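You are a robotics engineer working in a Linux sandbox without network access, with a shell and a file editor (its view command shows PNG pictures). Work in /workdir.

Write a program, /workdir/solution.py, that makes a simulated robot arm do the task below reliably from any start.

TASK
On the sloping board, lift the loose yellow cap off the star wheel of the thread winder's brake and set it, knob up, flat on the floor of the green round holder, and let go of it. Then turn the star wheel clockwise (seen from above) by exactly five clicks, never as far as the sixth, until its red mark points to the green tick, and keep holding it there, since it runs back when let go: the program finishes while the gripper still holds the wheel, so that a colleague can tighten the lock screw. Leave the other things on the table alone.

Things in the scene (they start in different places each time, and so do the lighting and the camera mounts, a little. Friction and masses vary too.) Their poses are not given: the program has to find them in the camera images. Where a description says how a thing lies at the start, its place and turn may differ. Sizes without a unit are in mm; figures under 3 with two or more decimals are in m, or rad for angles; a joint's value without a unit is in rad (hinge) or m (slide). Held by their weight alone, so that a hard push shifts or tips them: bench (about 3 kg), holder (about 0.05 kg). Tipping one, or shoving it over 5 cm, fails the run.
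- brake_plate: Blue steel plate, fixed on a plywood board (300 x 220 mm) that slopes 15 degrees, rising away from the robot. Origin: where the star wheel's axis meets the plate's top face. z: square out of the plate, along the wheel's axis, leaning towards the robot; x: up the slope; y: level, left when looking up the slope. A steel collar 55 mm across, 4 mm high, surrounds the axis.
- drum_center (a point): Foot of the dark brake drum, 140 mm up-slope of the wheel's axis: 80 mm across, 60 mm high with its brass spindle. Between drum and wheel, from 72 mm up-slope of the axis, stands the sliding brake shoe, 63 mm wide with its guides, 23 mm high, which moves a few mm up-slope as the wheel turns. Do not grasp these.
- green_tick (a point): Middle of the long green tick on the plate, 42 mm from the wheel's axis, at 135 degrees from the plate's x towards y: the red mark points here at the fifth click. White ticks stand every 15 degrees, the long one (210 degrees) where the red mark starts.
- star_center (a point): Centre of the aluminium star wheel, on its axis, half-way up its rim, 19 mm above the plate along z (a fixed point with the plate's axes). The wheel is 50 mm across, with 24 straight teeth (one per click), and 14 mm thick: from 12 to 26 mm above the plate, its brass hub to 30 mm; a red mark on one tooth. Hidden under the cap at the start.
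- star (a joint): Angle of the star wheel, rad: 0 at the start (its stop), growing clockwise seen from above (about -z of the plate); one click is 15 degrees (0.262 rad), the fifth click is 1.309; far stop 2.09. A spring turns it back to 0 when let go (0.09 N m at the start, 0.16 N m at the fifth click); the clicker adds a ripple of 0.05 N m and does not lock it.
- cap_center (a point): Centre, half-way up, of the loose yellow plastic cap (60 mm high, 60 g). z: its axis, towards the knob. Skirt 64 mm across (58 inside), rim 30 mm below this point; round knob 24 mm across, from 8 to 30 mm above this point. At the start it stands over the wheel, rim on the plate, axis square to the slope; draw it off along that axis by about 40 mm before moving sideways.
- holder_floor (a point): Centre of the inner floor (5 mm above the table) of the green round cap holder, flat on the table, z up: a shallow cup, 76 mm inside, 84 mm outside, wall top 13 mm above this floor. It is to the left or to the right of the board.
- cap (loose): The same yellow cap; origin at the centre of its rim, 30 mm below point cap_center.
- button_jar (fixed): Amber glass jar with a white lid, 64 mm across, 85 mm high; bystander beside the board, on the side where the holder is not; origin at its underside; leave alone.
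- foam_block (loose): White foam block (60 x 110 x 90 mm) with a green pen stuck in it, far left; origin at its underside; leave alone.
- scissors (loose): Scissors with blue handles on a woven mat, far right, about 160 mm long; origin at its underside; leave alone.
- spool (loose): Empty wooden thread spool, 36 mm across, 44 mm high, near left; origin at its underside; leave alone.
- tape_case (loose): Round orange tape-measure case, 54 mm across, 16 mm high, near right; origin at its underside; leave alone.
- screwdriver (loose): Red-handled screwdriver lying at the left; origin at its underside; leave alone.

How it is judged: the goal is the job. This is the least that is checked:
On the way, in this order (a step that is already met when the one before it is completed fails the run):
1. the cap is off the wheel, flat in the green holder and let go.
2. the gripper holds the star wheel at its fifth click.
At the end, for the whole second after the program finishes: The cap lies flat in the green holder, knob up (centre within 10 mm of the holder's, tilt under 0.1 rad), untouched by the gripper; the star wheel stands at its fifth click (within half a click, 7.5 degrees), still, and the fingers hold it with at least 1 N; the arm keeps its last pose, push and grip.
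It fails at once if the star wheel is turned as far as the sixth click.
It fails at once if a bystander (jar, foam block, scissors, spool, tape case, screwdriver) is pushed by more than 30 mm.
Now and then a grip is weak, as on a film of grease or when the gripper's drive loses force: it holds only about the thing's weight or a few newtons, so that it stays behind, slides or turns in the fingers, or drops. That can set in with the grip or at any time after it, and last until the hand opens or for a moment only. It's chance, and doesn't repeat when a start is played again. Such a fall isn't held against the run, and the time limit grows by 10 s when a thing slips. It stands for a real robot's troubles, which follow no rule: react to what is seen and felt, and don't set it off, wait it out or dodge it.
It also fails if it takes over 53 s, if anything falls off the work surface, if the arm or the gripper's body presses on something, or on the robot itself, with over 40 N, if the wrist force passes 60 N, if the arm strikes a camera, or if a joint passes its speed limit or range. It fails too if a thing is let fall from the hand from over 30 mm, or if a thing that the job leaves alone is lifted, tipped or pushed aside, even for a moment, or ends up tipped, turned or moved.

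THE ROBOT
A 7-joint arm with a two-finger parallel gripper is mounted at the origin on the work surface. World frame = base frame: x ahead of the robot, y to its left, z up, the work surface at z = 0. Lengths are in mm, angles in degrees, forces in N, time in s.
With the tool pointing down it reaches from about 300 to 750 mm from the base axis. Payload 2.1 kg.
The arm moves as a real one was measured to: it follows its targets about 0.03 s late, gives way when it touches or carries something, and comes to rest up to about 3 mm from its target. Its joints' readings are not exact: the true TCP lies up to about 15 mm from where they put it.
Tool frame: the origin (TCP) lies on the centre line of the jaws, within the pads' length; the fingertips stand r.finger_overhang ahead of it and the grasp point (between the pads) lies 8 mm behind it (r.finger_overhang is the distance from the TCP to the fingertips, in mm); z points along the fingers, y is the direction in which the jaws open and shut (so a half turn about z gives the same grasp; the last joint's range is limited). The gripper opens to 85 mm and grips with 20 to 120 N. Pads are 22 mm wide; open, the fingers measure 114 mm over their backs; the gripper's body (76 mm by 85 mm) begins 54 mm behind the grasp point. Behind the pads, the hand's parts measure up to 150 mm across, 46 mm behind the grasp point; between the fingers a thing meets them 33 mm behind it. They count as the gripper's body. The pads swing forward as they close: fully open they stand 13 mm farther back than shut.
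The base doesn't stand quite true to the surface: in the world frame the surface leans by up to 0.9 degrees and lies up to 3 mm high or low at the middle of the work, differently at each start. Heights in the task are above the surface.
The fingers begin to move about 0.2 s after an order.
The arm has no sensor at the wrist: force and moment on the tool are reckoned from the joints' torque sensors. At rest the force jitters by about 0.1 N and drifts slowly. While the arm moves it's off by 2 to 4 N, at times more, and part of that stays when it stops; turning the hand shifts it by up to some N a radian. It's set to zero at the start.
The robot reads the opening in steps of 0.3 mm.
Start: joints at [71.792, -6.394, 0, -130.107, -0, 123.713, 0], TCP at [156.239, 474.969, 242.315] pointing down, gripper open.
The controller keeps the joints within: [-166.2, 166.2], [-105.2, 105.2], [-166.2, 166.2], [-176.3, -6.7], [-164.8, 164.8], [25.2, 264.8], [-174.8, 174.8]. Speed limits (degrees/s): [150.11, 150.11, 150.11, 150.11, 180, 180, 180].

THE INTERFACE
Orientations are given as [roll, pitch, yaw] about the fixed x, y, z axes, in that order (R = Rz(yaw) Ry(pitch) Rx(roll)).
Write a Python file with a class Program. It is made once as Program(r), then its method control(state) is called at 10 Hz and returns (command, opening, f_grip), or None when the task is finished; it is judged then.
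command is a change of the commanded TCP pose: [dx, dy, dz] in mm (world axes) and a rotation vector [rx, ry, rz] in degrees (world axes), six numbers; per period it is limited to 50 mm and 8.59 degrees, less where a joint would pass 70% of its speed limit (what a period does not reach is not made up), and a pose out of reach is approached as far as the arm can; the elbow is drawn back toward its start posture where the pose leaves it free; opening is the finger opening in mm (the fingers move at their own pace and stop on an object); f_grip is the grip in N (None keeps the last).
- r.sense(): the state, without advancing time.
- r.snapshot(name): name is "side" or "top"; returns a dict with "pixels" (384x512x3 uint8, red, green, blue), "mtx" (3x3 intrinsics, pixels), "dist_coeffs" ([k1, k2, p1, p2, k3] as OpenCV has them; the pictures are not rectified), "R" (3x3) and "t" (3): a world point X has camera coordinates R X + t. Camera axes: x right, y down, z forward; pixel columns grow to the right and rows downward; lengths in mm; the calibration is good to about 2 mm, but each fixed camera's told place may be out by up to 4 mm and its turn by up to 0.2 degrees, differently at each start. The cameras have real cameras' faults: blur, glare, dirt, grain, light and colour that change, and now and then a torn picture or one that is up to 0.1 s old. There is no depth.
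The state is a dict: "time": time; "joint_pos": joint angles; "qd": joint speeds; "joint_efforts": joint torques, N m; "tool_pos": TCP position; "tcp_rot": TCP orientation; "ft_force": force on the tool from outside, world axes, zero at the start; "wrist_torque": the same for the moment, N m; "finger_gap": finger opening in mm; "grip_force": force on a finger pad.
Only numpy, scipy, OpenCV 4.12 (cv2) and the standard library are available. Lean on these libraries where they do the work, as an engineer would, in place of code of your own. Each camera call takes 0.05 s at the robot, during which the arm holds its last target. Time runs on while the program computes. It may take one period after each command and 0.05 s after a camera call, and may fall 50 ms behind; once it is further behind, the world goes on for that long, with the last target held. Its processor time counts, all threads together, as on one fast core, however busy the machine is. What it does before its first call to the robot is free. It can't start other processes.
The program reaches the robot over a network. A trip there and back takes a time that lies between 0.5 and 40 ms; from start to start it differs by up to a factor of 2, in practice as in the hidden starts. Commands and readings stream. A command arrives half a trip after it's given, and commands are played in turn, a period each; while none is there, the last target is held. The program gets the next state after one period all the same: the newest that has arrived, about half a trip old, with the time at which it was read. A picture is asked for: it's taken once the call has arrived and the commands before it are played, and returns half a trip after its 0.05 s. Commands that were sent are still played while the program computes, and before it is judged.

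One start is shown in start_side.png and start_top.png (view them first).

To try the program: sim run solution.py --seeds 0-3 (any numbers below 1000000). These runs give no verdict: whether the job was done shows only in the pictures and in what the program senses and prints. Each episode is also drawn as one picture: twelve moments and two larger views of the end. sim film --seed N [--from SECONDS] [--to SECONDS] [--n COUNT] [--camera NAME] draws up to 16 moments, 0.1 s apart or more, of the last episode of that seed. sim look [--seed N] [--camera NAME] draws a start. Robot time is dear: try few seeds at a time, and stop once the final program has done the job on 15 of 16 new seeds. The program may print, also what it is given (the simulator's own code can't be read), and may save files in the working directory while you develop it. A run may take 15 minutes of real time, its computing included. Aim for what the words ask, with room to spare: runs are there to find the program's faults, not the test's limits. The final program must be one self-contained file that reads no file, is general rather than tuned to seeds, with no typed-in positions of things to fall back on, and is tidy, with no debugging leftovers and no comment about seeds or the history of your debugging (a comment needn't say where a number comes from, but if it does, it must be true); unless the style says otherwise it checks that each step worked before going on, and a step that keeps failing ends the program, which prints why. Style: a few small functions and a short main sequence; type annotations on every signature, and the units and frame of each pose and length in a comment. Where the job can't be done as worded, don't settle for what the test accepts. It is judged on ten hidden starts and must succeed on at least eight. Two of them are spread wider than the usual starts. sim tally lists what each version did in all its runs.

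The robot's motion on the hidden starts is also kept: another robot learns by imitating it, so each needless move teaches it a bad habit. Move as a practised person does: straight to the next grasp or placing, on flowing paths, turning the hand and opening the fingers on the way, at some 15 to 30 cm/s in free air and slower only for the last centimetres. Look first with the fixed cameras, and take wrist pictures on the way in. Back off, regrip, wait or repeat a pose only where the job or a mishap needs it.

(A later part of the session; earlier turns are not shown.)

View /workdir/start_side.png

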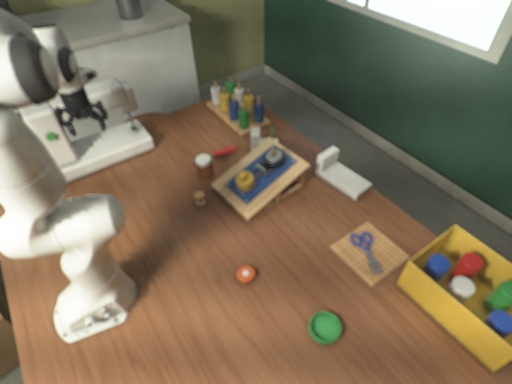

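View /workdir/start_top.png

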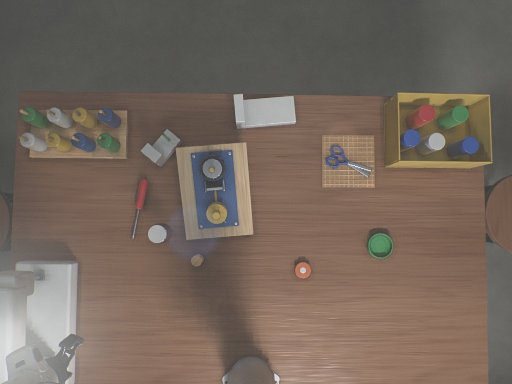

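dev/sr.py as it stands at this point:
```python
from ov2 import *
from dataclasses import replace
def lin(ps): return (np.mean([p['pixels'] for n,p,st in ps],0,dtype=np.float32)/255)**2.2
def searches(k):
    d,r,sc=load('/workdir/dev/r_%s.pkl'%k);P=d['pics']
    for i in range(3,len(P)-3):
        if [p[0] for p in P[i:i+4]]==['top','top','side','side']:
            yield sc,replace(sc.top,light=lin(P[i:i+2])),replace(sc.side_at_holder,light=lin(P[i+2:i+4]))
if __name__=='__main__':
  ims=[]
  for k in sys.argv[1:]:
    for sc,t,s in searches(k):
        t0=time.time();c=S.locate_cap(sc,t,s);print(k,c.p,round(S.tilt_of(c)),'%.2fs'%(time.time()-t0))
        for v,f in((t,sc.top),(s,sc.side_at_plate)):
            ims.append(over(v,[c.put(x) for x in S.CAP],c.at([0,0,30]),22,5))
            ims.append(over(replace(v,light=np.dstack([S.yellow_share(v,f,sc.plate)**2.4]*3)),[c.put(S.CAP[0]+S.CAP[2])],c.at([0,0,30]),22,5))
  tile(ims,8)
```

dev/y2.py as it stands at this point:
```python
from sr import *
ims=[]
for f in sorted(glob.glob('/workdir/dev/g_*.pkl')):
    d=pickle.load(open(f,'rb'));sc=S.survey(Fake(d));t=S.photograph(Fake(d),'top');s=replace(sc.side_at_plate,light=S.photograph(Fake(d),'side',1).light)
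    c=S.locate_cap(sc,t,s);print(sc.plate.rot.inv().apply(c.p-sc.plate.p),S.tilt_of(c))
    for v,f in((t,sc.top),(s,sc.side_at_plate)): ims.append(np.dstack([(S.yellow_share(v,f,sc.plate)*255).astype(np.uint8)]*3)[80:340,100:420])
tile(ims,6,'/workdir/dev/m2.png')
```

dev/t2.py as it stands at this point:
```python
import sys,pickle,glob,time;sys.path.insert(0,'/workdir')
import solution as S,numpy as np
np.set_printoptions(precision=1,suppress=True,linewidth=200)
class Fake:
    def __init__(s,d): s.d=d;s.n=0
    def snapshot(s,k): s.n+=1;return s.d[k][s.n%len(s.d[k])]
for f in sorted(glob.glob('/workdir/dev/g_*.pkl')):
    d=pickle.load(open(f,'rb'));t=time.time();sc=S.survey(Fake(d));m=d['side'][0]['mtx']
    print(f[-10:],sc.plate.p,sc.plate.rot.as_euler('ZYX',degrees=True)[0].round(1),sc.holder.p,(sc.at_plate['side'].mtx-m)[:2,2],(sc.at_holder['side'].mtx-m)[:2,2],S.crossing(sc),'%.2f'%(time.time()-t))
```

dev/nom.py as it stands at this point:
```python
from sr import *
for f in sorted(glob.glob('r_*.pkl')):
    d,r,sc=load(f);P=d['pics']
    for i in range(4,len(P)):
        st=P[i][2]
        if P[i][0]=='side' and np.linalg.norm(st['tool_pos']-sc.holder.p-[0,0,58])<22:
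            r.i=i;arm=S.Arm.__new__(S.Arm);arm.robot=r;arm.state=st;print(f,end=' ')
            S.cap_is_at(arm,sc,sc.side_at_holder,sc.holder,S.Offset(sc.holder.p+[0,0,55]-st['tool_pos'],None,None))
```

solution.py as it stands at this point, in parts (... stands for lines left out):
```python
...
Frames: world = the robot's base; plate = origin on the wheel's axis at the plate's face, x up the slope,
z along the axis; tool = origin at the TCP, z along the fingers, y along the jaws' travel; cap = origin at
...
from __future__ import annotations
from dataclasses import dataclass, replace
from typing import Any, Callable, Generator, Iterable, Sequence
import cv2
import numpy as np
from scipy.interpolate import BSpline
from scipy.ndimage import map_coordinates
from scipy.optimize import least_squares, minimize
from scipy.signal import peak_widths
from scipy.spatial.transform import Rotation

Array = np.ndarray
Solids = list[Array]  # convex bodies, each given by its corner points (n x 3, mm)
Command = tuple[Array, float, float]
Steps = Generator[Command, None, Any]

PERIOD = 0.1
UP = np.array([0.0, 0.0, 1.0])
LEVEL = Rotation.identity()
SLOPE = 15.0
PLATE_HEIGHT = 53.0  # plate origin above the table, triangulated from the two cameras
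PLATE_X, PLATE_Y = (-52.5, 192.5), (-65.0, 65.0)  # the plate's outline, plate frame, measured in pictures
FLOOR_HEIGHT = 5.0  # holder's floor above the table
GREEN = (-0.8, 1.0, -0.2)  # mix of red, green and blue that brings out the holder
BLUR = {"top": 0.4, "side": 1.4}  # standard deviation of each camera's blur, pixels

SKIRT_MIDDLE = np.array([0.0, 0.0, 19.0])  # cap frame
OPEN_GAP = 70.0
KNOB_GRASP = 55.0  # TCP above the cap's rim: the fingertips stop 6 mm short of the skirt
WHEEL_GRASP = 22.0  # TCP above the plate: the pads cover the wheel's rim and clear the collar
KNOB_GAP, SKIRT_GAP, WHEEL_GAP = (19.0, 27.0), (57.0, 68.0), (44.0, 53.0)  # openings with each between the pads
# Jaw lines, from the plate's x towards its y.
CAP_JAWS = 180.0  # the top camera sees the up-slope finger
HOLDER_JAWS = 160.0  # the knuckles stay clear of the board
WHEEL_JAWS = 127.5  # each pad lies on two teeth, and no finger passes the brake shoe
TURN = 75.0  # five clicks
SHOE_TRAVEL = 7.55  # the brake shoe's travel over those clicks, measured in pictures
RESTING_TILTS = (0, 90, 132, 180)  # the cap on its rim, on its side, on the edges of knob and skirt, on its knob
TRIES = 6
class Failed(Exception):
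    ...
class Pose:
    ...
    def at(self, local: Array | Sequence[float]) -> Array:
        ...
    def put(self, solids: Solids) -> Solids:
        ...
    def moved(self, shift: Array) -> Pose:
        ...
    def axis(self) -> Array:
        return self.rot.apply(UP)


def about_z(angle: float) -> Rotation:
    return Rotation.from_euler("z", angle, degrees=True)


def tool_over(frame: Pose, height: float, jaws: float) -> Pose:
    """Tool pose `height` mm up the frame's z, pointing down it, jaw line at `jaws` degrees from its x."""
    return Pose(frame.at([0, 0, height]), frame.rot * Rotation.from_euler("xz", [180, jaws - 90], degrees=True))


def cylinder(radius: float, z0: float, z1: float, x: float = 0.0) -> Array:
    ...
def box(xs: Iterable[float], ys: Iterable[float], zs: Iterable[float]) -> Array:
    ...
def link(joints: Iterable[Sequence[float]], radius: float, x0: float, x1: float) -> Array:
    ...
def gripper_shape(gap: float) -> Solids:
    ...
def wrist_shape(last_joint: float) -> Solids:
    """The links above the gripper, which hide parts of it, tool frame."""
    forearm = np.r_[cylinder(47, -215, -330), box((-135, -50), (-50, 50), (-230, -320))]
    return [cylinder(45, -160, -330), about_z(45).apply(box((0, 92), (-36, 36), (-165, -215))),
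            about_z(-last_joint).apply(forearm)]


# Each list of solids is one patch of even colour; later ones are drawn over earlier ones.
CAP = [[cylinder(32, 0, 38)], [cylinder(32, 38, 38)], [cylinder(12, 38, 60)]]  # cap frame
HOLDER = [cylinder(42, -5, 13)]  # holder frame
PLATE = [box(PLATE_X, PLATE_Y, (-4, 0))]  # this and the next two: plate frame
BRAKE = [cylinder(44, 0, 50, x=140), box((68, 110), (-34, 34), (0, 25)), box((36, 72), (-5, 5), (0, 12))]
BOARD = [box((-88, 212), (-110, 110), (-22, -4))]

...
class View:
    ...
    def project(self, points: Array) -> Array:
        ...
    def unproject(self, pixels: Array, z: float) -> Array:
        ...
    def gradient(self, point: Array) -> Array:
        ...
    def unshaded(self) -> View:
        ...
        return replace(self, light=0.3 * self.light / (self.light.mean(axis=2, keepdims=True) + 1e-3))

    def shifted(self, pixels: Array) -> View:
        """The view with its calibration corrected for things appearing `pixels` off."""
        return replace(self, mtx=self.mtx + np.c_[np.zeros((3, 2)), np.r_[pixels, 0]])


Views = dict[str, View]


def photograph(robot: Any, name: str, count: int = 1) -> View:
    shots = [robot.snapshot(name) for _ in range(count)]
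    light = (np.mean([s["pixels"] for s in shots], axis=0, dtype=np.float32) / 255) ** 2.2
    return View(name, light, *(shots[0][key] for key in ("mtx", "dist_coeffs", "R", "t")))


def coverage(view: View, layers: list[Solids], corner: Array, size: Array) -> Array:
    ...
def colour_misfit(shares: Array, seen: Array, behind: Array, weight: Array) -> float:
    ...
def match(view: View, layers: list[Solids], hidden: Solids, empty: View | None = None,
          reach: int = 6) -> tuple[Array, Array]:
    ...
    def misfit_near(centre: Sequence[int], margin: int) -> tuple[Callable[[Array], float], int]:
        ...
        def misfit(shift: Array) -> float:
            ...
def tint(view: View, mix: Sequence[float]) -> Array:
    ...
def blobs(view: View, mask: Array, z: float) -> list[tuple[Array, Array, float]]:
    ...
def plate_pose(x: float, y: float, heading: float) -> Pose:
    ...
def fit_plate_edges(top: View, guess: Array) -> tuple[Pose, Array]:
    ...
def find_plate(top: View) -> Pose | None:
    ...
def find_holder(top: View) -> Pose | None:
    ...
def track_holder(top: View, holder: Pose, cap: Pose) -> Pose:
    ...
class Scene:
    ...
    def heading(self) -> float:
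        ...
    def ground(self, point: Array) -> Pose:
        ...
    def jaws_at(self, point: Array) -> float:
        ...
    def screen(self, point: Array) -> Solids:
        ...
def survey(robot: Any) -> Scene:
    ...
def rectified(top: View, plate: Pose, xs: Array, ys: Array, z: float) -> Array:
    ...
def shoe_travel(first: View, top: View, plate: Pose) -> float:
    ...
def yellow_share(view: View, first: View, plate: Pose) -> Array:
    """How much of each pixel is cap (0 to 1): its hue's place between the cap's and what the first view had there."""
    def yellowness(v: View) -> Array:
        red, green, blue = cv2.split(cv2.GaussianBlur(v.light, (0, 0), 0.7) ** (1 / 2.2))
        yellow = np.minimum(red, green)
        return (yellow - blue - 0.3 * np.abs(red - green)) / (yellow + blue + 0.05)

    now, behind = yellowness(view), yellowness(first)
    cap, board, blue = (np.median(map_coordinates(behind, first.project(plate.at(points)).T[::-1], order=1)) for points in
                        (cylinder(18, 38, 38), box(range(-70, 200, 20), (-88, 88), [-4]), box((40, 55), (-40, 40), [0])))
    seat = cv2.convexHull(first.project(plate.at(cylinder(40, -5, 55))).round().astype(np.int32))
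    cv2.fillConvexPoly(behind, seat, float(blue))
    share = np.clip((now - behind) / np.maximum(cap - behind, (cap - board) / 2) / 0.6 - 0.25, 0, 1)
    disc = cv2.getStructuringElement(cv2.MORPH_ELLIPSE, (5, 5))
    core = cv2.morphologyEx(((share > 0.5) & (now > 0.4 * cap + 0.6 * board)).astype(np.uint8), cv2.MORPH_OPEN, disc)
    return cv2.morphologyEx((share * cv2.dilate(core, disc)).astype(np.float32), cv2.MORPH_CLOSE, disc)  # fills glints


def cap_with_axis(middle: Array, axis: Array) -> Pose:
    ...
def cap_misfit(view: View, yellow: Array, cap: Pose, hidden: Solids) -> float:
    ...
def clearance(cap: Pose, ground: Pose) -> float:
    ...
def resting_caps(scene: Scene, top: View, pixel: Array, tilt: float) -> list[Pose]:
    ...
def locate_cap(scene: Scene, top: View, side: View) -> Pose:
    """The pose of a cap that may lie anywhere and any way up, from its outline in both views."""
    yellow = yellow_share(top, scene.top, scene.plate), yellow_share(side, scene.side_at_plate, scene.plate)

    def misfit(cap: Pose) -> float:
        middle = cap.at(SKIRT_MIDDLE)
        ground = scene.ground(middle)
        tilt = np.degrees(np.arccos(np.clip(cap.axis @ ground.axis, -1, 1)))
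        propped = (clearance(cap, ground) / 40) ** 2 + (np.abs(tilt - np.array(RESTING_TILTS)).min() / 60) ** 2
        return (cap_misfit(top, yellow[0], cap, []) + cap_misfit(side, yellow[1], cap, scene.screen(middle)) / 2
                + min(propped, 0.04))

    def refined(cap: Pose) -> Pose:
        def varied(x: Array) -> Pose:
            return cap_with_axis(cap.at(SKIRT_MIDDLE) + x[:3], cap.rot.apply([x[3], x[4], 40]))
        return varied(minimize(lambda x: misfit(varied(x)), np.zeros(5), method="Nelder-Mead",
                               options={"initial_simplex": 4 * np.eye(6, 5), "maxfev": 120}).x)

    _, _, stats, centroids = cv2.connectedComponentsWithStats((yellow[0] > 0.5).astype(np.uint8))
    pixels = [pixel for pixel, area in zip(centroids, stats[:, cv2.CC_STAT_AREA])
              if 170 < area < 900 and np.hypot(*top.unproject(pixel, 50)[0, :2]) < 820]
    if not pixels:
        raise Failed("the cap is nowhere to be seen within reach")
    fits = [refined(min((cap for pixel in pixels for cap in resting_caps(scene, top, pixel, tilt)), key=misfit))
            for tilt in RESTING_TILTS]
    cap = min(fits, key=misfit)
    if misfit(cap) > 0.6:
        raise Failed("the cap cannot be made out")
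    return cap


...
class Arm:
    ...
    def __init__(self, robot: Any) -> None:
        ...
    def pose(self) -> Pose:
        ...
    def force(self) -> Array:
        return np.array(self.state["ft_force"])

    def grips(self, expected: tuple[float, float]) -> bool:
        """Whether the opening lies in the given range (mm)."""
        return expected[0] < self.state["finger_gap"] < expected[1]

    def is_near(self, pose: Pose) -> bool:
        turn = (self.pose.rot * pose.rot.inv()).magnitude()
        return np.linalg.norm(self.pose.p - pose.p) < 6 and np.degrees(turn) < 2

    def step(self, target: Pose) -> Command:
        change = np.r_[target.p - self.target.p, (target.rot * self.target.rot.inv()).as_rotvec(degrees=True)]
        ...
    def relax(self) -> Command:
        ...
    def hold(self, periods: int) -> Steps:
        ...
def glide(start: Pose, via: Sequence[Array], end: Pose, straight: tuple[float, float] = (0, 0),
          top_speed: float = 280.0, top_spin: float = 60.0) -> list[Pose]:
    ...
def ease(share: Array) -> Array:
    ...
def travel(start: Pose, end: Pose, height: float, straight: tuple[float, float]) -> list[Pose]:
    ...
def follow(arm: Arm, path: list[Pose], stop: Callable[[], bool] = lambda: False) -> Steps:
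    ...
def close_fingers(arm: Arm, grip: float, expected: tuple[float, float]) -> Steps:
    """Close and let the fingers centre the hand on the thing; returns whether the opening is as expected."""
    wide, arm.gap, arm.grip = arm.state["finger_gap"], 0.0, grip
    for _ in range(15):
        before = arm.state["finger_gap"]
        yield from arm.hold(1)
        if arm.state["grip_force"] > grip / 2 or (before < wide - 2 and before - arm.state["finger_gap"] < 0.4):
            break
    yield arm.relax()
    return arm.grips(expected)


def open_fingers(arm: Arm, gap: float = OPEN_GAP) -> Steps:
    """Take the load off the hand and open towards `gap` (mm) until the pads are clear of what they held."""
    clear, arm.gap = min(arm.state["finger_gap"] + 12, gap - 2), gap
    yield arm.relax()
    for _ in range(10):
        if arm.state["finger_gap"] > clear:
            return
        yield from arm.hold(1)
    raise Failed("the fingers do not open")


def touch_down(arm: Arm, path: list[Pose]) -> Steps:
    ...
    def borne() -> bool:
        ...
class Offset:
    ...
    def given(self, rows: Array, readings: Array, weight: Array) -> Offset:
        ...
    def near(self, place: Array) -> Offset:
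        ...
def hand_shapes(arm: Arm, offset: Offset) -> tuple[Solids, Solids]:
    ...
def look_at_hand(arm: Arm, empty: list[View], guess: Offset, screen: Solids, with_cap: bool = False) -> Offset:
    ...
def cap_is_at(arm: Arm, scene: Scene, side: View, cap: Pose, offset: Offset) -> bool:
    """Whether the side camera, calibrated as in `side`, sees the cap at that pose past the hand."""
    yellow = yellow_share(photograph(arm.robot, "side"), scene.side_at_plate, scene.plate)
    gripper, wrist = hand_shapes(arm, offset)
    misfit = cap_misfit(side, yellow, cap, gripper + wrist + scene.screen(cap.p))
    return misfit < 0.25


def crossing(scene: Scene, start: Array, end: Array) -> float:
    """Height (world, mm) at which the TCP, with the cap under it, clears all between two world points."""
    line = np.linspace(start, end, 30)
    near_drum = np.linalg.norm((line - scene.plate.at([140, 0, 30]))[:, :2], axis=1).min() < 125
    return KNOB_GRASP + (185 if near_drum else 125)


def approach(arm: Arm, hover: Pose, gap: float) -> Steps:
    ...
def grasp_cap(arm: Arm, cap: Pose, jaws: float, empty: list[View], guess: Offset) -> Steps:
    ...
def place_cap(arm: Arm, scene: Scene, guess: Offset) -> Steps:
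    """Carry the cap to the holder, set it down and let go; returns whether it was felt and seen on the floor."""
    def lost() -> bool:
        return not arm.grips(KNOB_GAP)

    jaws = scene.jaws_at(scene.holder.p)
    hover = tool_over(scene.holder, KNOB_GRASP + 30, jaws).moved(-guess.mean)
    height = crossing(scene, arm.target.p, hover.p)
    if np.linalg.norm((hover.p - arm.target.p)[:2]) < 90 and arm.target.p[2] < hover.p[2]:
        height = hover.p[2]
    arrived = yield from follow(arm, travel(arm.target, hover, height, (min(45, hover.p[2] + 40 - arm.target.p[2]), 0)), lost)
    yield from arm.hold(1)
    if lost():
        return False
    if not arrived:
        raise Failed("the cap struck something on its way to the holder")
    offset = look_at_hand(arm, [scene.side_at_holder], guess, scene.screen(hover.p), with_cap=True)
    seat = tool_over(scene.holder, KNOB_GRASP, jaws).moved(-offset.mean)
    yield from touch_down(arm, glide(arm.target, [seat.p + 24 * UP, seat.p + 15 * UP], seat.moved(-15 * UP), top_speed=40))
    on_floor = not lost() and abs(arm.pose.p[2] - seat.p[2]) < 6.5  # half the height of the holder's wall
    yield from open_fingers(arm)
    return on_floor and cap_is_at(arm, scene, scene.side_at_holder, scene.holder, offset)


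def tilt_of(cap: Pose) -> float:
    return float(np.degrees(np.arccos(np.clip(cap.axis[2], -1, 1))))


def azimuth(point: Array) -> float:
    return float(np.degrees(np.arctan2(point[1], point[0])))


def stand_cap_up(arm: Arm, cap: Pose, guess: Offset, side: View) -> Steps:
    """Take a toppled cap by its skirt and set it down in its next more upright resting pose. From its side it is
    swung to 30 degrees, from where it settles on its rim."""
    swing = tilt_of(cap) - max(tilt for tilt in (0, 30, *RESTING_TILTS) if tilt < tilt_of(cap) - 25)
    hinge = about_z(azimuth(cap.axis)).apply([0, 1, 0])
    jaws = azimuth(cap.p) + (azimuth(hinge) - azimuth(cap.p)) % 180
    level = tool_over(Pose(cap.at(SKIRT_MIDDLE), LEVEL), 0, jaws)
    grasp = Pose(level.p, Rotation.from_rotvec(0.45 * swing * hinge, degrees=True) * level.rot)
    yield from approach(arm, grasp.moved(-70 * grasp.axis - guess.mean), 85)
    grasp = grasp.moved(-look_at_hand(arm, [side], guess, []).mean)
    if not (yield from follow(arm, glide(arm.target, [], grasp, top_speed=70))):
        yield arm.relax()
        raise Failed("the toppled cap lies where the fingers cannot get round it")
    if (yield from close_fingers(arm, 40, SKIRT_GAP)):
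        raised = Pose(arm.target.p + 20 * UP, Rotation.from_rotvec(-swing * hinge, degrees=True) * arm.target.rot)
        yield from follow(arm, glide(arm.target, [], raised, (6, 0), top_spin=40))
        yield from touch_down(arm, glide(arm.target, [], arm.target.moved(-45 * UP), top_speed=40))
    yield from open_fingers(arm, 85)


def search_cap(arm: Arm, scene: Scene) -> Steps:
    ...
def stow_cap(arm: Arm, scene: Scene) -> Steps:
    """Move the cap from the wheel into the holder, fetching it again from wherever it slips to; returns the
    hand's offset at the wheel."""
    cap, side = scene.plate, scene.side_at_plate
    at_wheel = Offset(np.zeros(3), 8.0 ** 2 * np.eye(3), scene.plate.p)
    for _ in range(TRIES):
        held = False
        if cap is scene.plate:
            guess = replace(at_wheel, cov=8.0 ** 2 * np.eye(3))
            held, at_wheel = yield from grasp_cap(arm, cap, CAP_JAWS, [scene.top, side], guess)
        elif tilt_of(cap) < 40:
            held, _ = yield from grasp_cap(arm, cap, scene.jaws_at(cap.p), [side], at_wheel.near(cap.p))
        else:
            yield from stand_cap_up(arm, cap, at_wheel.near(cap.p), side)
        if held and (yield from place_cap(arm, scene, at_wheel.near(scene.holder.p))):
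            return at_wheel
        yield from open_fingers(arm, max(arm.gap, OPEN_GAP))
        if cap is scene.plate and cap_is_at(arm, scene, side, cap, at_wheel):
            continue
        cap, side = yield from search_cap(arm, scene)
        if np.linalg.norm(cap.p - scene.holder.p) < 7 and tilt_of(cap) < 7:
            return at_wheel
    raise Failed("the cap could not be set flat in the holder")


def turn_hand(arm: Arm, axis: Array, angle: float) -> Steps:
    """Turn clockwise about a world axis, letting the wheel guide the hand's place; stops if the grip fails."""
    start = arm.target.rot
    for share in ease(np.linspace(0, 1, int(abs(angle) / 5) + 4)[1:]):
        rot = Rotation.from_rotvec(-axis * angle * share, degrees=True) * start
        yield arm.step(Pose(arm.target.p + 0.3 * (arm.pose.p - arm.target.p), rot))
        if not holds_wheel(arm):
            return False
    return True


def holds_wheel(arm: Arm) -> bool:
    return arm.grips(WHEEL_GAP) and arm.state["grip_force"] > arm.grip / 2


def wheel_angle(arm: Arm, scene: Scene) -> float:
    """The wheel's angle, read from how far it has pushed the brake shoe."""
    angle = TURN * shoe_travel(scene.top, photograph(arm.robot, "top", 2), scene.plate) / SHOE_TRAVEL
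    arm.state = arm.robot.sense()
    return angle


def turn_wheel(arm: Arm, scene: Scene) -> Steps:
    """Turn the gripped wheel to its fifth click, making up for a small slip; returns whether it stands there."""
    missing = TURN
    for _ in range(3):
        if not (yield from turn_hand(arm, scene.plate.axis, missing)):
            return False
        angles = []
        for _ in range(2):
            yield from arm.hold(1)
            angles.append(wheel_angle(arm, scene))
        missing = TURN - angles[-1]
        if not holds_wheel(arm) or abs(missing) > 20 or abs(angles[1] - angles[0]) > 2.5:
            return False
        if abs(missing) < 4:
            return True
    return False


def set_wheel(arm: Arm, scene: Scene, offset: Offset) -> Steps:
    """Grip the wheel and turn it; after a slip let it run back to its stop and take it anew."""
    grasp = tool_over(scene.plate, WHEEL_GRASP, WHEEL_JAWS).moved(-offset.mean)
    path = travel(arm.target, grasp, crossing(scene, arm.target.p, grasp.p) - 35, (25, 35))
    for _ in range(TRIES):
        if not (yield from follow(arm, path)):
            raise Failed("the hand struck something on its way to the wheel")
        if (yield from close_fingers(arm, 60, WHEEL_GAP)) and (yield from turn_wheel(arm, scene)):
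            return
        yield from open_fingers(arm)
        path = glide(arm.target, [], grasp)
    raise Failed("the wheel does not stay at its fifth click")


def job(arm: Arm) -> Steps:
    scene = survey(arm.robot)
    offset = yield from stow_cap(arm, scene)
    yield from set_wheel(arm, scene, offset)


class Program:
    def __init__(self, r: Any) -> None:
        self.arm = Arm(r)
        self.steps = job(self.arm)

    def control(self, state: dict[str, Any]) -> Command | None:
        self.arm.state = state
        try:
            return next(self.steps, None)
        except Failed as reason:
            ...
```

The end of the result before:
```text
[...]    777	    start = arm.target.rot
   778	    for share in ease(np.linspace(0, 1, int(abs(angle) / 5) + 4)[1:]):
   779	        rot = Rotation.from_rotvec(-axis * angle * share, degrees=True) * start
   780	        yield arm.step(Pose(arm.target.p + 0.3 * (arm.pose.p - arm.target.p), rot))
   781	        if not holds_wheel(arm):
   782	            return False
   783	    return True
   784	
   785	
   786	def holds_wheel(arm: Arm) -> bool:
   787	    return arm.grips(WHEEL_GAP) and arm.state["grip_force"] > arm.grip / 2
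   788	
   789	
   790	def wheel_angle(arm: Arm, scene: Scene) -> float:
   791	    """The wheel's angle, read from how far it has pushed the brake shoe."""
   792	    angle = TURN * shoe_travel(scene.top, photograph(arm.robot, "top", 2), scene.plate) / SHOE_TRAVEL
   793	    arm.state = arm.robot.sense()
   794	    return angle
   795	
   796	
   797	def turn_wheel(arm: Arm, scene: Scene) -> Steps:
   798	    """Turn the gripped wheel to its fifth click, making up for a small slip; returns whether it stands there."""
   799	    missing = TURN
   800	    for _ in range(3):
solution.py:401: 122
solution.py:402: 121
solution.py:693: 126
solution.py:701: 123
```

```bash
cd /workdir; python3 - <<'E'
s=open('solution.py').read()
def rep(a,b):
    global s
    assert a in s,a
    s=s.replace(a,b)
def between(a,b,new):
    global s
    i=s.index(a);j=s.index(b,i);s=s[:i]+new+s[j:]
rep('''    def is_near(self''','''    def grips_firmly(self, expected: tuple[float, float]) -> bool:
        return self.grips(expected) and self.state["grip_force"] > self.grip / 2

    def is_near(self''')
rep('''if arm.state["grip_force"] > grip / 2 or (before''','''if arm.grips_firmly(expected) or (before''')
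rep('''    yield arm.relax()
    return arm.grips(expected)''','''    yield arm.relax()
    return arm.grips_firmly(expected)''')
rep("returns whether the opening is as expected.","returns whether it is held at the expected opening.")
between("def holds_wheel","def wheel_angle","")
rep("holds_wheel(arm)","arm.grips_firmly(WHEEL_GAP)")
between("    height = crossing(scene, arm.target.p, hover.p)\n","    yield from arm.hold(1)\n    if lost",'''    on_the_spot = np.linalg.norm((hover.p - arm.target.p)[:2]) < 90
    height, draw_off = (hover.p[2], 18) if on_the_spot else (crossing(scene, arm.target.p, hover.p), 45)
    arrived = yield from follow(arm, travel(arm.target, hover, height, (draw_off, 0)), lost)
''')
rep('''    yield from touch_down(arm, glide(arm.target, [seat.p + 24 * UP, seat.p + 15 * UP], seat.moved(-15 * UP), top_speed=40))''','''    via = [seat.p + 24 * UP, seat.p + 15 * UP]
    yield from touch_down(arm, glide(arm.target, via, seat.moved(-15 * UP), top_speed=40))''')
rep("< 6.5  # half the height of the holder's wall","< 6  # the holder's wall would stop it 13 mm higher")
rep('''    misfit = cap_misfit(side, yellow, cap, gripper + wrist + scene.screen(cap.p))
    return misfit < 0.25''','''    return cap_misfit(side, yellow, cap, gripper + wrist + scene.screen(cap.p)) < 0.18''')
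between("    cap, board, blue = (np.median","    seat = cv2.convexHull",'''    samples = cylinder(18, 38, 38), box(range(-70, 200, 20), (-88, 88), [-4]), box((40, 55), (-40, 40), [0])
    cap, board, blue = (np.median(map_coordinates(behind, first.project(plate.at(points)).T[::-1], order=1))
                        for points in samples)
''')
between("def tilt_of","def stand_cap_up","")
rep("def tool_over(",'''def azimuth(vector: Array) -> float:
    """Direction of a world vector, from x towards y."""
    return float(np.degrees(np.arctan2(vector[1], vector[0])))


def tilt_of(frame: Pose) -> float:
    """Angle between the frame's z and the vertical."""
    return float(np.degrees(np.arccos(np.clip(frame.axis[2], -1, 1))))


def tool_over(''')
rep('''        yield from open_fingers(arm, max(arm.gap, OPEN_GAP))
''','''        print("The cap is not known to be in the holder; looking for it")
        yield from open_fingers(arm, max(arm.gap, OPEN_GAP))
''')
between("def turn_wheel","class Program",'''def turn_wheel(arm: Arm, scene: Scene) -> Steps:
    """Turn the gripped wheel to its fifth click, making up for a small slip; returns the angle at which it is
    seen to stand still, or None if it got away."""
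    angle = 0.0
    for _ in range(3):
        if not (yield from turn_hand(arm, scene.plate.axis, TURN - angle)):
            return None
        yield from arm.hold(1)
        before = wheel_angle(arm, scene)
        yield from arm.hold(1)
        angle = wheel_angle(arm, scene)
        if not arm.grips_firmly(WHEEL_GAP) or abs(angle - TURN) > 20 or abs(angle - before) > 2.5:
            return None
        if abs(angle - TURN) < 4:
            return angle
    return None


def set_wheel(arm: Arm, scene: Scene, offset: Offset) -> Steps:
    """Grip the wheel and turn it; after a slip let it run back to its stop and take it anew. Returns its angle."""
    grasp = tool_over(scene.plate, WHEEL_GRASP, WHEEL_JAWS).moved(-offset.mean)
    path = travel(arm.target, grasp, crossing(scene, arm.target.p, grasp.p) - 35, (25, 35))
    for _ in range(TRIES):
        if not (yield from follow(arm, path)):
            raise Failed("the hand struck something on its way to the wheel")
        if (yield from close_fingers(arm, 60, WHEEL_GAP)):
            angle = yield from turn_wheel(arm, scene)
            if angle is not None:
                return angle
        print("The wheel slipped; taking it anew")
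        yield from open_fingers(arm)
        path = glide(arm.target, [], grasp)
    raise Failed("the wheel does not stay at its fifth click")


def job(arm: Arm) -> Steps:
    scene = survey(arm.robot)
    offset = yield from stow_cap(arm, scene)
    angle = yield from set_wheel(arm, scene, offset)
    print(f"Done: the cap is in the holder and the wheel is held at {angle:.1f} degrees")


''')
rep("Command = tuple[Array, float, float]\nSteps = Generator[Command, None, Any]","Command = tuple[Array, float, float]  # change of the TCP's pose (world; mm, degrees), opening (mm), grip (N)\nSteps = Generator[Command, None, Any]  # one command a period, then the step's result")
rep("OPEN_GAP = 70.0\n","OPEN_GAP = 70.0  # opening on the way to the knob and the wheel\n")
rep("# Each list of solids is one patch of even colour; later ones are drawn over earlier ones.","# The cap's parts are matched as patches of even colour, the later ones drawn over the earlier.")
rep("Views = dict[str, View]\n\n\n","")
open('solution.py','w').write(s)
E
awk 'length>120{print FILENAME":"FNR": "length}' solution.py; python3 -c "import solution"; grep -n "Views" solution.py; sim run solution.py --seeds 200-207
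```

```text
seed 200: ran (15.53 s, 0.17 s of it while the program computed)
  peaks (forces smoothed over 0.04 s; joint_speed as a share of its limit): {'wrist_N': 8.41, 'joint_speed': 0.47}
  printed:
    Done: the cap is in the holder and the wheel is held at 74.9 degrees
seed 201: ran (14.97 s, 0.17 s of it while the program computed)
  peaks (forces smoothed over 0.04 s; joint_speed as a share of its limit): {'wrist_N': 8.58, 'joint_speed': 0.32}
  printed:
    Done: the cap is in the holder and the wheel is held at 72.6 degrees
seed 202: ran (15.17 s, 0.22 s of it while the program computed)
  peaks (forces smoothed over 0.04 s; joint_speed as a share of its limit): {'wrist_N': 10.43, 'joint_speed': 0.38}
  printed:
    Done: the cap is in the holder and the wheel is held at 71.4 degrees
seed 203: ran (15.42 s, 0.14 s of it while the program computed)
  peaks (forces smoothed over 0.04 s; joint_speed as a share of its limit): {'wrist_N': 11.43, 'joint_speed': 0.35}
  printed:
    Done: the cap is in the holder and the wheel is held at 73.8 degrees
seed 204: ran (15.52 s, 0.2 s of it while the program computed)
  peaks (forces smoothed over 0.04 s; joint_speed as a share of its limit): {'wrist_N': 9.74, 'joint_speed': 0.39}
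  printed:
    Done: the cap is in the holder and the wheel is held at 75.3 degrees
seed 205: ran (18.57 s, 0.73 s of it while the program computed)
  peaks (forces smoothed over 0.04 s; joint_speed as a share of its limit): {'wrist_N': 29.98, 'joint_speed': 0.7}
  printed:
    The cap is not known to be in the holder; looking for it
    Stopped: the toppled cap lies where the fingers cannot get round it
seed 206: ran (15.94 s, 0.15 s of it while the program computed)
  peaks (forces smoothed over 0.04 s; joint_speed as a share of its limit): {'wrist_N': 9.44, 'joint_speed': 0.43}
  printed:
    Done: the cap is in the holder and the wheel is held at 76.2 degrees
seed 207: ran (15.4 s, 0.16 s of it while the program computed)
  peaks (forces smoothed over 0.04 s; joint_speed as a share of its limit): {'wrist_N': 8.4, 'joint_speed': 0.36}
  printed:
    Done: the cap is in the holder and the wheel is held at 75.5 degrees
seed 200 drawn, picture: /workdir/pics/film_78_200.png
seed 201 drawn, picture: /workdir/pics/film_78_201.png
seed 202 drawn, picture: /workdir/pics/film_78_202.png
seed 203 drawn, picture: /workdir/pics/film_78_203.png
seed 204 drawn, picture: /workdir/pics/film_78_204.png
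seed 205 drawn, picture: /workdir/pics/film_78_205.png
seed 206 drawn, picture: /workdir/pics/film_78_206.png
seed 207 drawn, picture: /workdir/pics/film_78_207.png
8 run
```

```bash
cd /workdir; sim film --seed 205 --from 4.2 --to 7.2 --n 16 --camera side
```

View /workdir/pics/film_78_205.png

```text
picture: /workdir/pics/part_1_205.png
```

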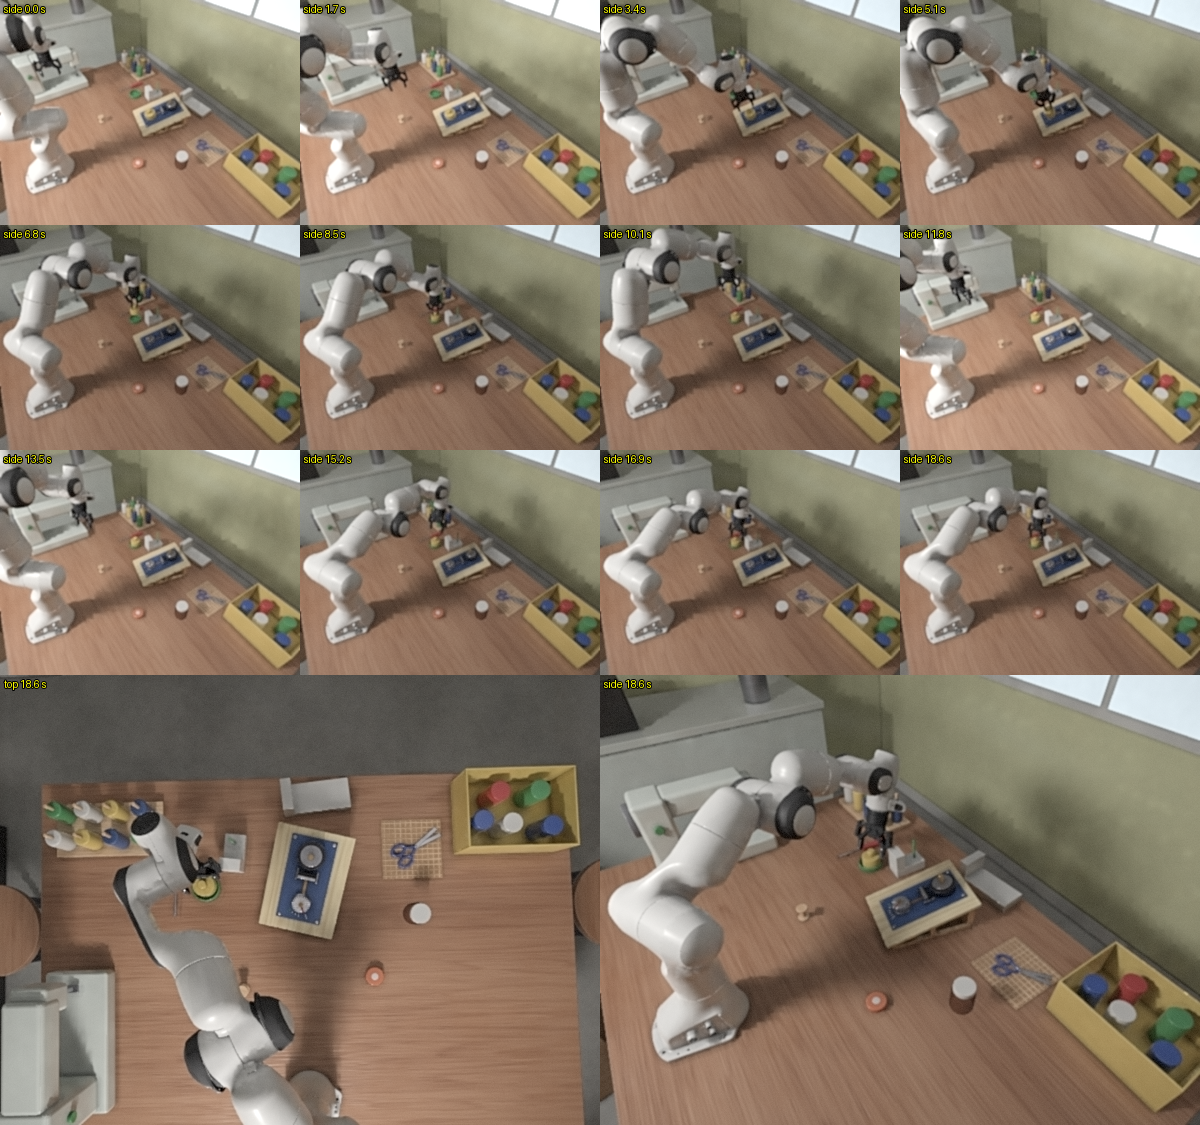

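```bash
cd /workdir; cat > dev/spy.txt <<'E'

_look=look_at_hand
def look_at_hand(arm,empty,guess,screen,with_cap=False):
    o=_look(arm,empty,guess,screen,with_cap);print('look',guess.mean.round(1),'->',o.mean.round(1));return o
_cia=cap_is_at
def cap_is_at(arm,scene,side,cap,offset):
    r=_cia(arm,scene,side,cap,offset);print('cap_is_at',r);return r
_td=touch_down
def touch_down(arm,path):
    yield from _td(arm,path);print('touch',(arm.pose.p-path[-1].p-15*UP).round(1))
E
cat > dev/run.sh <<'E'
cd /workdir; cat solution.py dev/spy.txt dev/wrap.txt > dev/logged.py; sim run dev/logged.py --seeds $1
E
bash dev/run.sh 205
```

```text
seed 205: ran (18.58 s, 0.74 s of it while the program computed)
  peaks (forces smoothed over 0.04 s; joint_speed as a share of its limit): {'wrist_N': 29.92, 'joint_speed': 0.7}
  printed:
    look [0. 0. 0.] -> [-10.4  -1.6  -4.5]
    look [-9.4 -4.8 -4.5] -> [-10.3  -3.7  -3.3]
    touch [ 0.2 -0.4  2.4]
    cap_is_at False
    The cap is not known to be in the holder; looking for it
    cap_is_at False
    look [-9.5 -4.8 -4.5] -> [-7.9 -3.9 -1.4]
    Stopped: the toppled cap lies where the fingers cannot get round it
    key 28691 t=17.3
seed 205 drawn, picture: /workdir/pics/film_79_205.png
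1 run
```

```bash
cd /workdir/dev; cat > z.py <<'E'
from sr import *
k=sys.argv[1]
d,r,sc=load('r_%s.pkl'%k);ims=[];print(sc.holder.p,[(p[0],round(p[2]['time'],1)) for p in d['pics']])
H=[sc.holder.put(x) for x in S.CAP]
ims.append(over(sc.side_at_holder,[sc.holder.put(S.HOLDER)],sc.holder.p+[0,0,25],24,8));ims.append(over(sc.top,[sc.holder.put(S.HOLDER)],sc.holder.p+[0,0,25],24,8))
def both(v,f,L):
    ims.append(over(v,L,sc.holder.p+[0,0,25],24,8));ims.append(over(replace(v,light=np.dstack([S.yellow_share(v,f,sc.plate)**2.4]*3)),L,sc.holder.p+[0,0,25],24,8))
both(replace(sc.side_at_holder,light=lin([d['pics'][6]])),sc.side_at_plate,H)
for sc,t,s in searches(k):
    c=S.locate_cap(sc,t,s);print(c.p,S.tilt_of(c))
    both(t,sc.top,[c.put(x) for x in S.CAP]);both(s,sc.side_at_plate,[c.put(x) for x in S.CAP])
tile(ims,4)
E
python3 z.py 28691
```

View /workdir/dev/m.png

```text
[617.6 296.2   5. ] [('top', 0.1), ('top', 0.1), ('side', 0.2), ('top', 3.3), ('side', 3.3), ('side', 7.4), ('side', 8.8), ('side', 9.0), ('top', 12.1), ('top', 12.1), ('side', 12.2), ('side', 12.3), ('side', 16.1)]
[606.  286.8  49.6] 132.22124923522853
```

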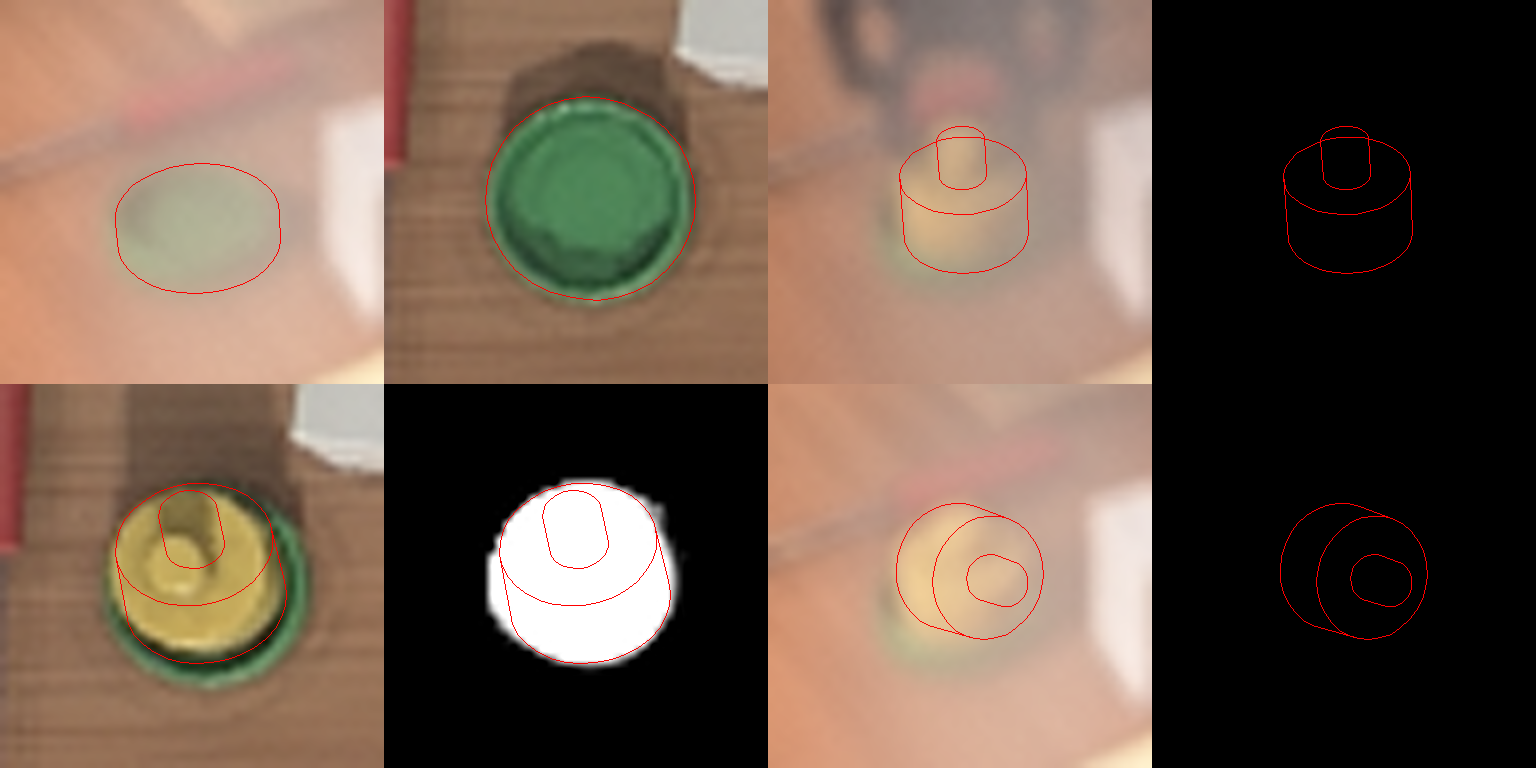

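```bash
cd /workdir; python3 - <<'E'
s=open('solution.py').read()
def rep(a,b):
    global s
    assert a in s,a
    s=s.replace(a,b)
def between(a,b,new):
    global s
    i=s.index(a);j=s.index(b,i);s=s[:i]+new+s[j:]
rep("    cv2.fillConvexPoly(behind, seat, float(blue))\n","    behind = np.maximum(cv2.fillConvexPoly(behind, seat, float(blue)), LEAST_YELLOW[view.name])\n")
rep("BLUR = {",'LEAST_YELLOW = {"top": 0.05, "side": -0.1}  # floor on a background\'s yellowness, so that grey never passes for cap\nBLUR = {')
rep("                + min(propped, 0.04))","                + min(propped, 0.04) + (0.008 if tilt > 45 else 0))  # in doubt it stands")
between("def cap_is_at","def crossing",'''def cap_is_on_wheel(arm: Arm, scene: Scene, offset: Offset) -> bool:
    """Whether the side camera, past the hand, sees the cap where it stood at the start."""
    yellow = yellow_share(photograph(arm.robot, "side"), scene.side_at_plate, scene.plate)
    gripper, wrist = hand_shapes(arm, offset)
    return cap_misfit(scene.side_at_plate, yellow, scene.plate, gripper + wrist) < 0.2


def cap_looks_misplaced(arm: Arm, scene: Scene, offset: Offset) -> bool:
    """Whether the side camera clearly shows the released cap away from the holder's middle."""
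    empty = scene.side_at_holder
    view = replace(empty, light=photograph(arm.robot, "side").light)
    gripper, wrist = hand_shapes(arm, offset)
    hidden = gripper + wrist + scene.screen(scene.holder.p)
    shift, weight = match(view.unshaded(), [scene.holder.put(CAP[0])], hidden, empty.unshaded(), reach=4)
    print(shift.round(1), weight.round(1).ravel(), round(shift @ weight @ shift), view.gradient(scene.holder.p)[0].round(2))
    return shift @ weight @ shift > 50


''')
rep("on_floor and cap_is_at(arm, scene, scene.side_at_holder, scene.holder, offset)","on_floor and not cap_looks_misplaced(arm, scene, offset)")
rep("cap_is_at(arm, scene, side, cap, at_wheel)","cap_is_on_wheel(arm, scene, at_wheel)")
rep("returns whether it was felt and seen on the floor.","returns whether it came to rest on the floor.")
rep('''    cap = min(fits, key=misfit)
''','''    cap = min(fits, key=misfit)
    print("fits", [round(misfit(c), 3) for c in fits])
''')
open('solution.py','w').write(s)
E
cd dev; sed -i 's/S.cap_is_at(arm,sc,sc.side_at_holder,sc.holder,/S.cap_looks_misplaced(arm,sc,/' nom.py; python3 nom.py;  python3 sr.py 12301 12326 8177 23719 28691 | paste - -;python3 y2.py | paste - -
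python3 - <<'E'
from sr import *
d,r,sc=load('r_1013.pkl');r.i=5;arm=S.Arm.__new__(S.Arm);arm.robot=r;arm.state=d['pics'][5][2];print(d['pics'][5][0],S.cap_is_on_wheel(arm,sc,S.Offset(np.array([-3,-1,-5.]),0,0)))
E
```

View /workdir/dev/m.png

```text
r_1013.pkl [-0.4 -0.2] [ 2.5 -0.2 -0.2  2.8] 0 [ 0.2 -0.2  0. ]
r_11161.pkl [-0.5  0.1] [ 2.2 -0.1 -0.1  2.5] 1 [ 0.2 -0.2  0. ]
r_12301.pkl [-0.1 -0.8] [ 3.3 -0.4 -0.4  3.5] 2 [ 0.2 -0.3  0.1]
r_12326.pkl [-0.2 -0.6] [ 1.5 -0.  -0.   2.2] 1 [ 0.2 -0.1 -0. ]
r_19045.pkl [-0.3 -0.2] [ 1.7 -0.1 -0.1  1.9] 0 [ 0.2 -0.1 -0. ]
r_19479.pkl [ 0.2 -1.2] [2.6 0.1 0.1 1.9] 3 [ 0.3 -0.2 -0. ]
r_25962.pkl [-0.3 -0.3] [ 2.5 -0.2 -0.2  2.6] 0 [ 0.3 -0.2  0. ]
r_28691.pkl [-1.9 -1.1] [ 0.3 -0.  -0.   0.3] 1 [ 0.2 -0.1 -0. ]
r_28691.pkl [-2.1 -1.1] [ 0.3 -0.  -0.   0.3] 1 [ 0.2 -0.1 -0. ]
r_7010.pkl [-0.4 -1.1] [ 2.  -0.1 -0.1  2.3] 3 [ 0.2 -0.1 -0. ]
r_8339.pkl [-0.  -0.6] [ 1.8 -0.1 -0.1  2.5] 1 [ 0.2 -0.1 -0. ]
fits [np.float64(0.016), np.float64(0.095), np.float64(0.075), np.float64(0.096)]	12301 [ 521.4 -295.1    0.6] 1 0.54s
fits [np.float64(0.086), np.float64(0.034), np.float64(0.069), np.float64(0.08)]	12326 [357.3 284.1  31.9] 88 0.65s
fits [np.float64(0.015), np.float64(0.077), np.float64(0.068), np.float64(0.061)]	12326 [361.6 289.1   0.9] 1 0.65s
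fits [np.float64(0.07), np.float64(0.067), np.float64(0.039), np.float64(0.061)]	8177 [294.8 174.1  48.9] 132 0.60s
fits [np.float64(0.081), np.float64(0.083), np.float64(0.054), np.float64(0.024)]	8177 [283.5 180.9  60.5] 178 0.59s
fits [np.float64(0.072), np.float64(0.084), np.float64(0.026), np.float64(0.063)]	8177 [297.7 174.   48.5] 132 0.60s
fits [np.float64(0.088), np.float64(0.029), np.float64(0.09), np.float64(0.086)]	8177 [300.  171.2  32.2] 90 0.65s
fits [np.float64(0.056), np.float64(0.092), np.float64(0.08), np.float64(0.076)]	8177 [306.7 175.4   3.2] 3 0.66s
fits [np.float64(0.073), np.float64(0.108), np.float64(0.136), np.float64(0.129)]	23719 [328.9 265.4   2.6] 4 0.62s
fits [np.float64(0.543), np.float64(0.569), np.float64(0.529), np.float64(0.539)]	28691 [606.4 286.9  49.6] 132 0.64s
fits [np.float64(0.035), np.float64(0.104), np.float64(0.134), np.float64(0.109)]	[-0.2 -0.3  2.9] 9.129696704012014
fits [np.float64(0.04), np.float64(0.082), np.float64(0.098), np.float64(0.098)]	[-0.1  1.   3.4] 10.057656803362471
fits [np.float64(0.067), np.float64(0.108), np.float64(0.133), 0.088]	[-0.8 -1.   3.9] 8.653269226372142
fits [np.float64(0.065), np.float64(0.104), np.float64(0.131), 0.082]	[-1.9  1.1  4.7] 6.483477535733707
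fits [np.float64(0.055), np.float64(0.084), np.float64(0.098), np.float64(0.122)]	[0.1 0.2 1.7] 11.926701494741579
fits [np.float64(0.07), np.float64(0.115), np.float64(0.155), 0.09]	[-0.7  0.8  3.6] 8.102913565110004
fits [np.float64(0.056), np.float64(0.088), np.float64(0.101), np.float64(0.107)]	[ 0.6 -0.1  3.7] 9.866027606117562
fits [np.float64(0.091), np.float64(0.124), np.float64(0.161), 0.107]	[1.4 1.4 1.7] 10.333069632730396
fits [np.float64(0.031), np.float64(0.087), np.float64(0.106), np.float64(0.1)]	[0.4 1.  1.7] 11.839359022208308
fits [np.float64(0.051), np.float64(0.093), np.float64(0.119), np.float64(0.109)]	[-0.7  1.2  3.9] 9.286311192986261
fits [np.float64(0.089), np.float64(0.106), np.float64(0.131), 0.091]	[-0.2 -0.2  4.9] 6.836726915484586
fits [np.float64(0.046), np.float64(0.087), np.float64(0.095), 0.066]	[-0.9  0.6  2.2] 10.187970911654945
side True
```

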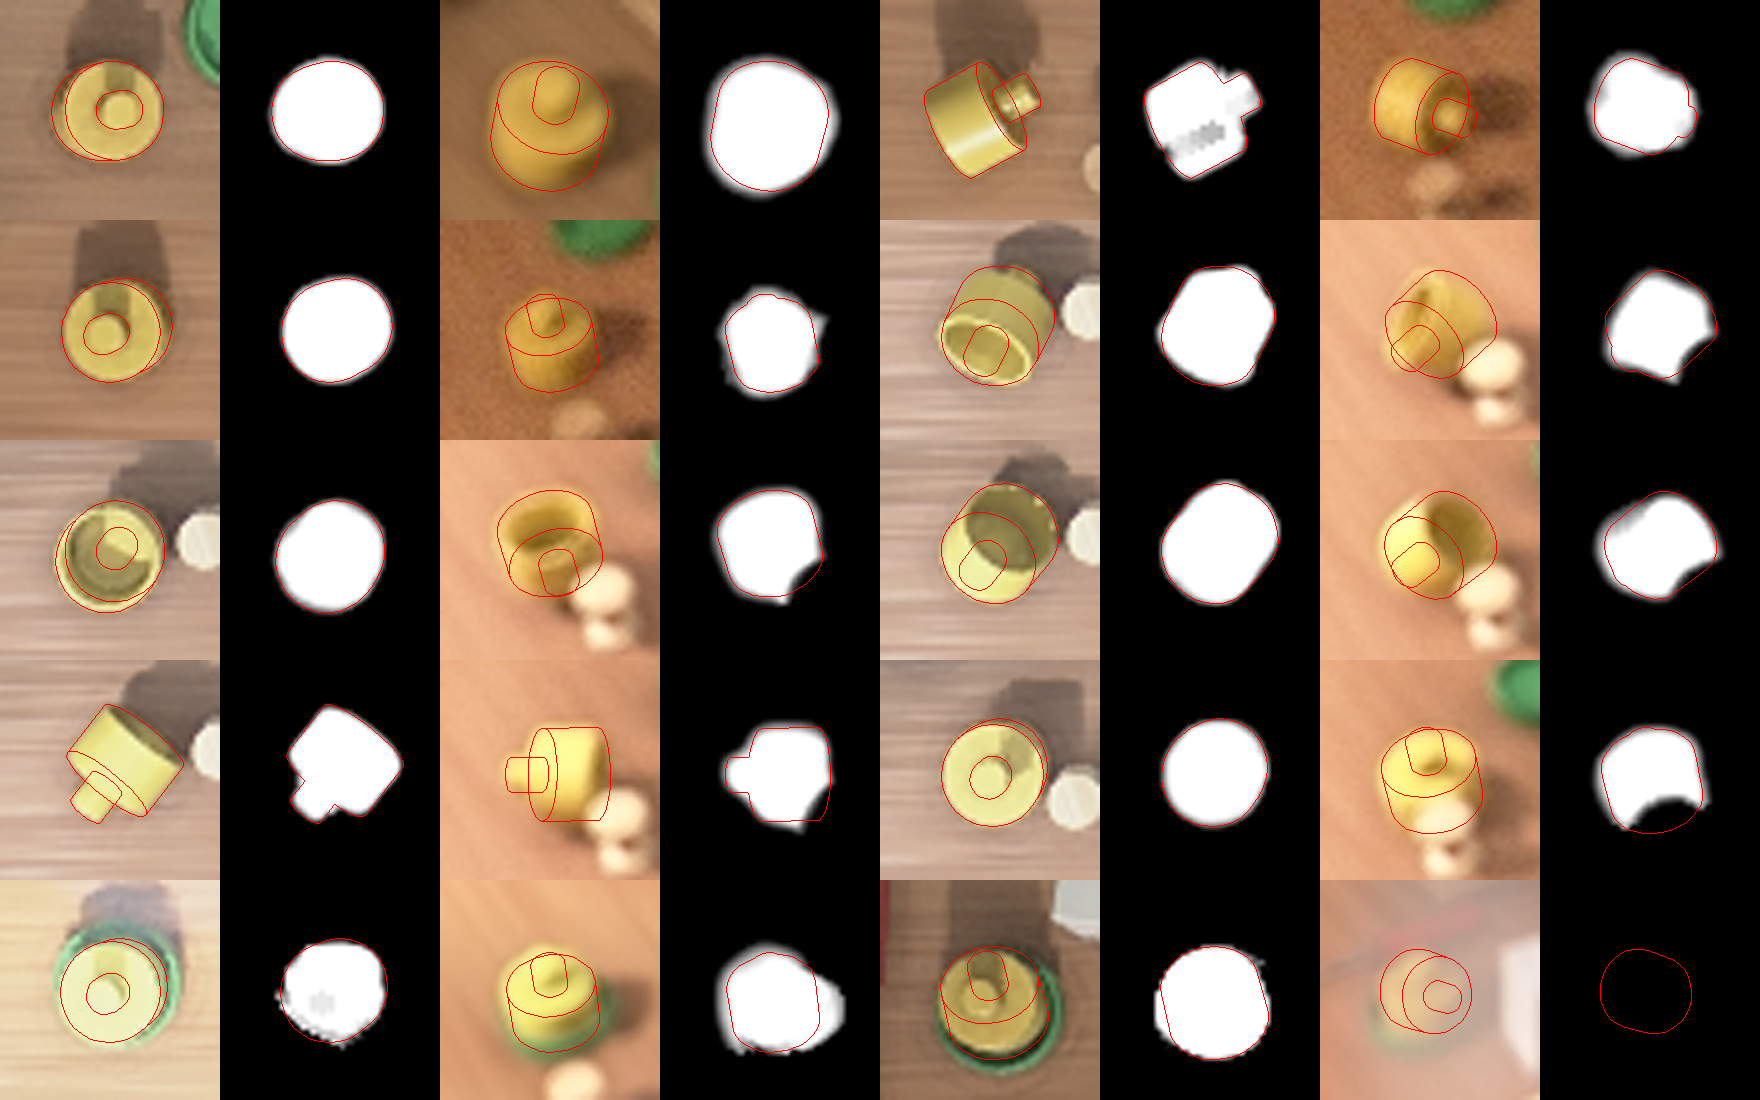

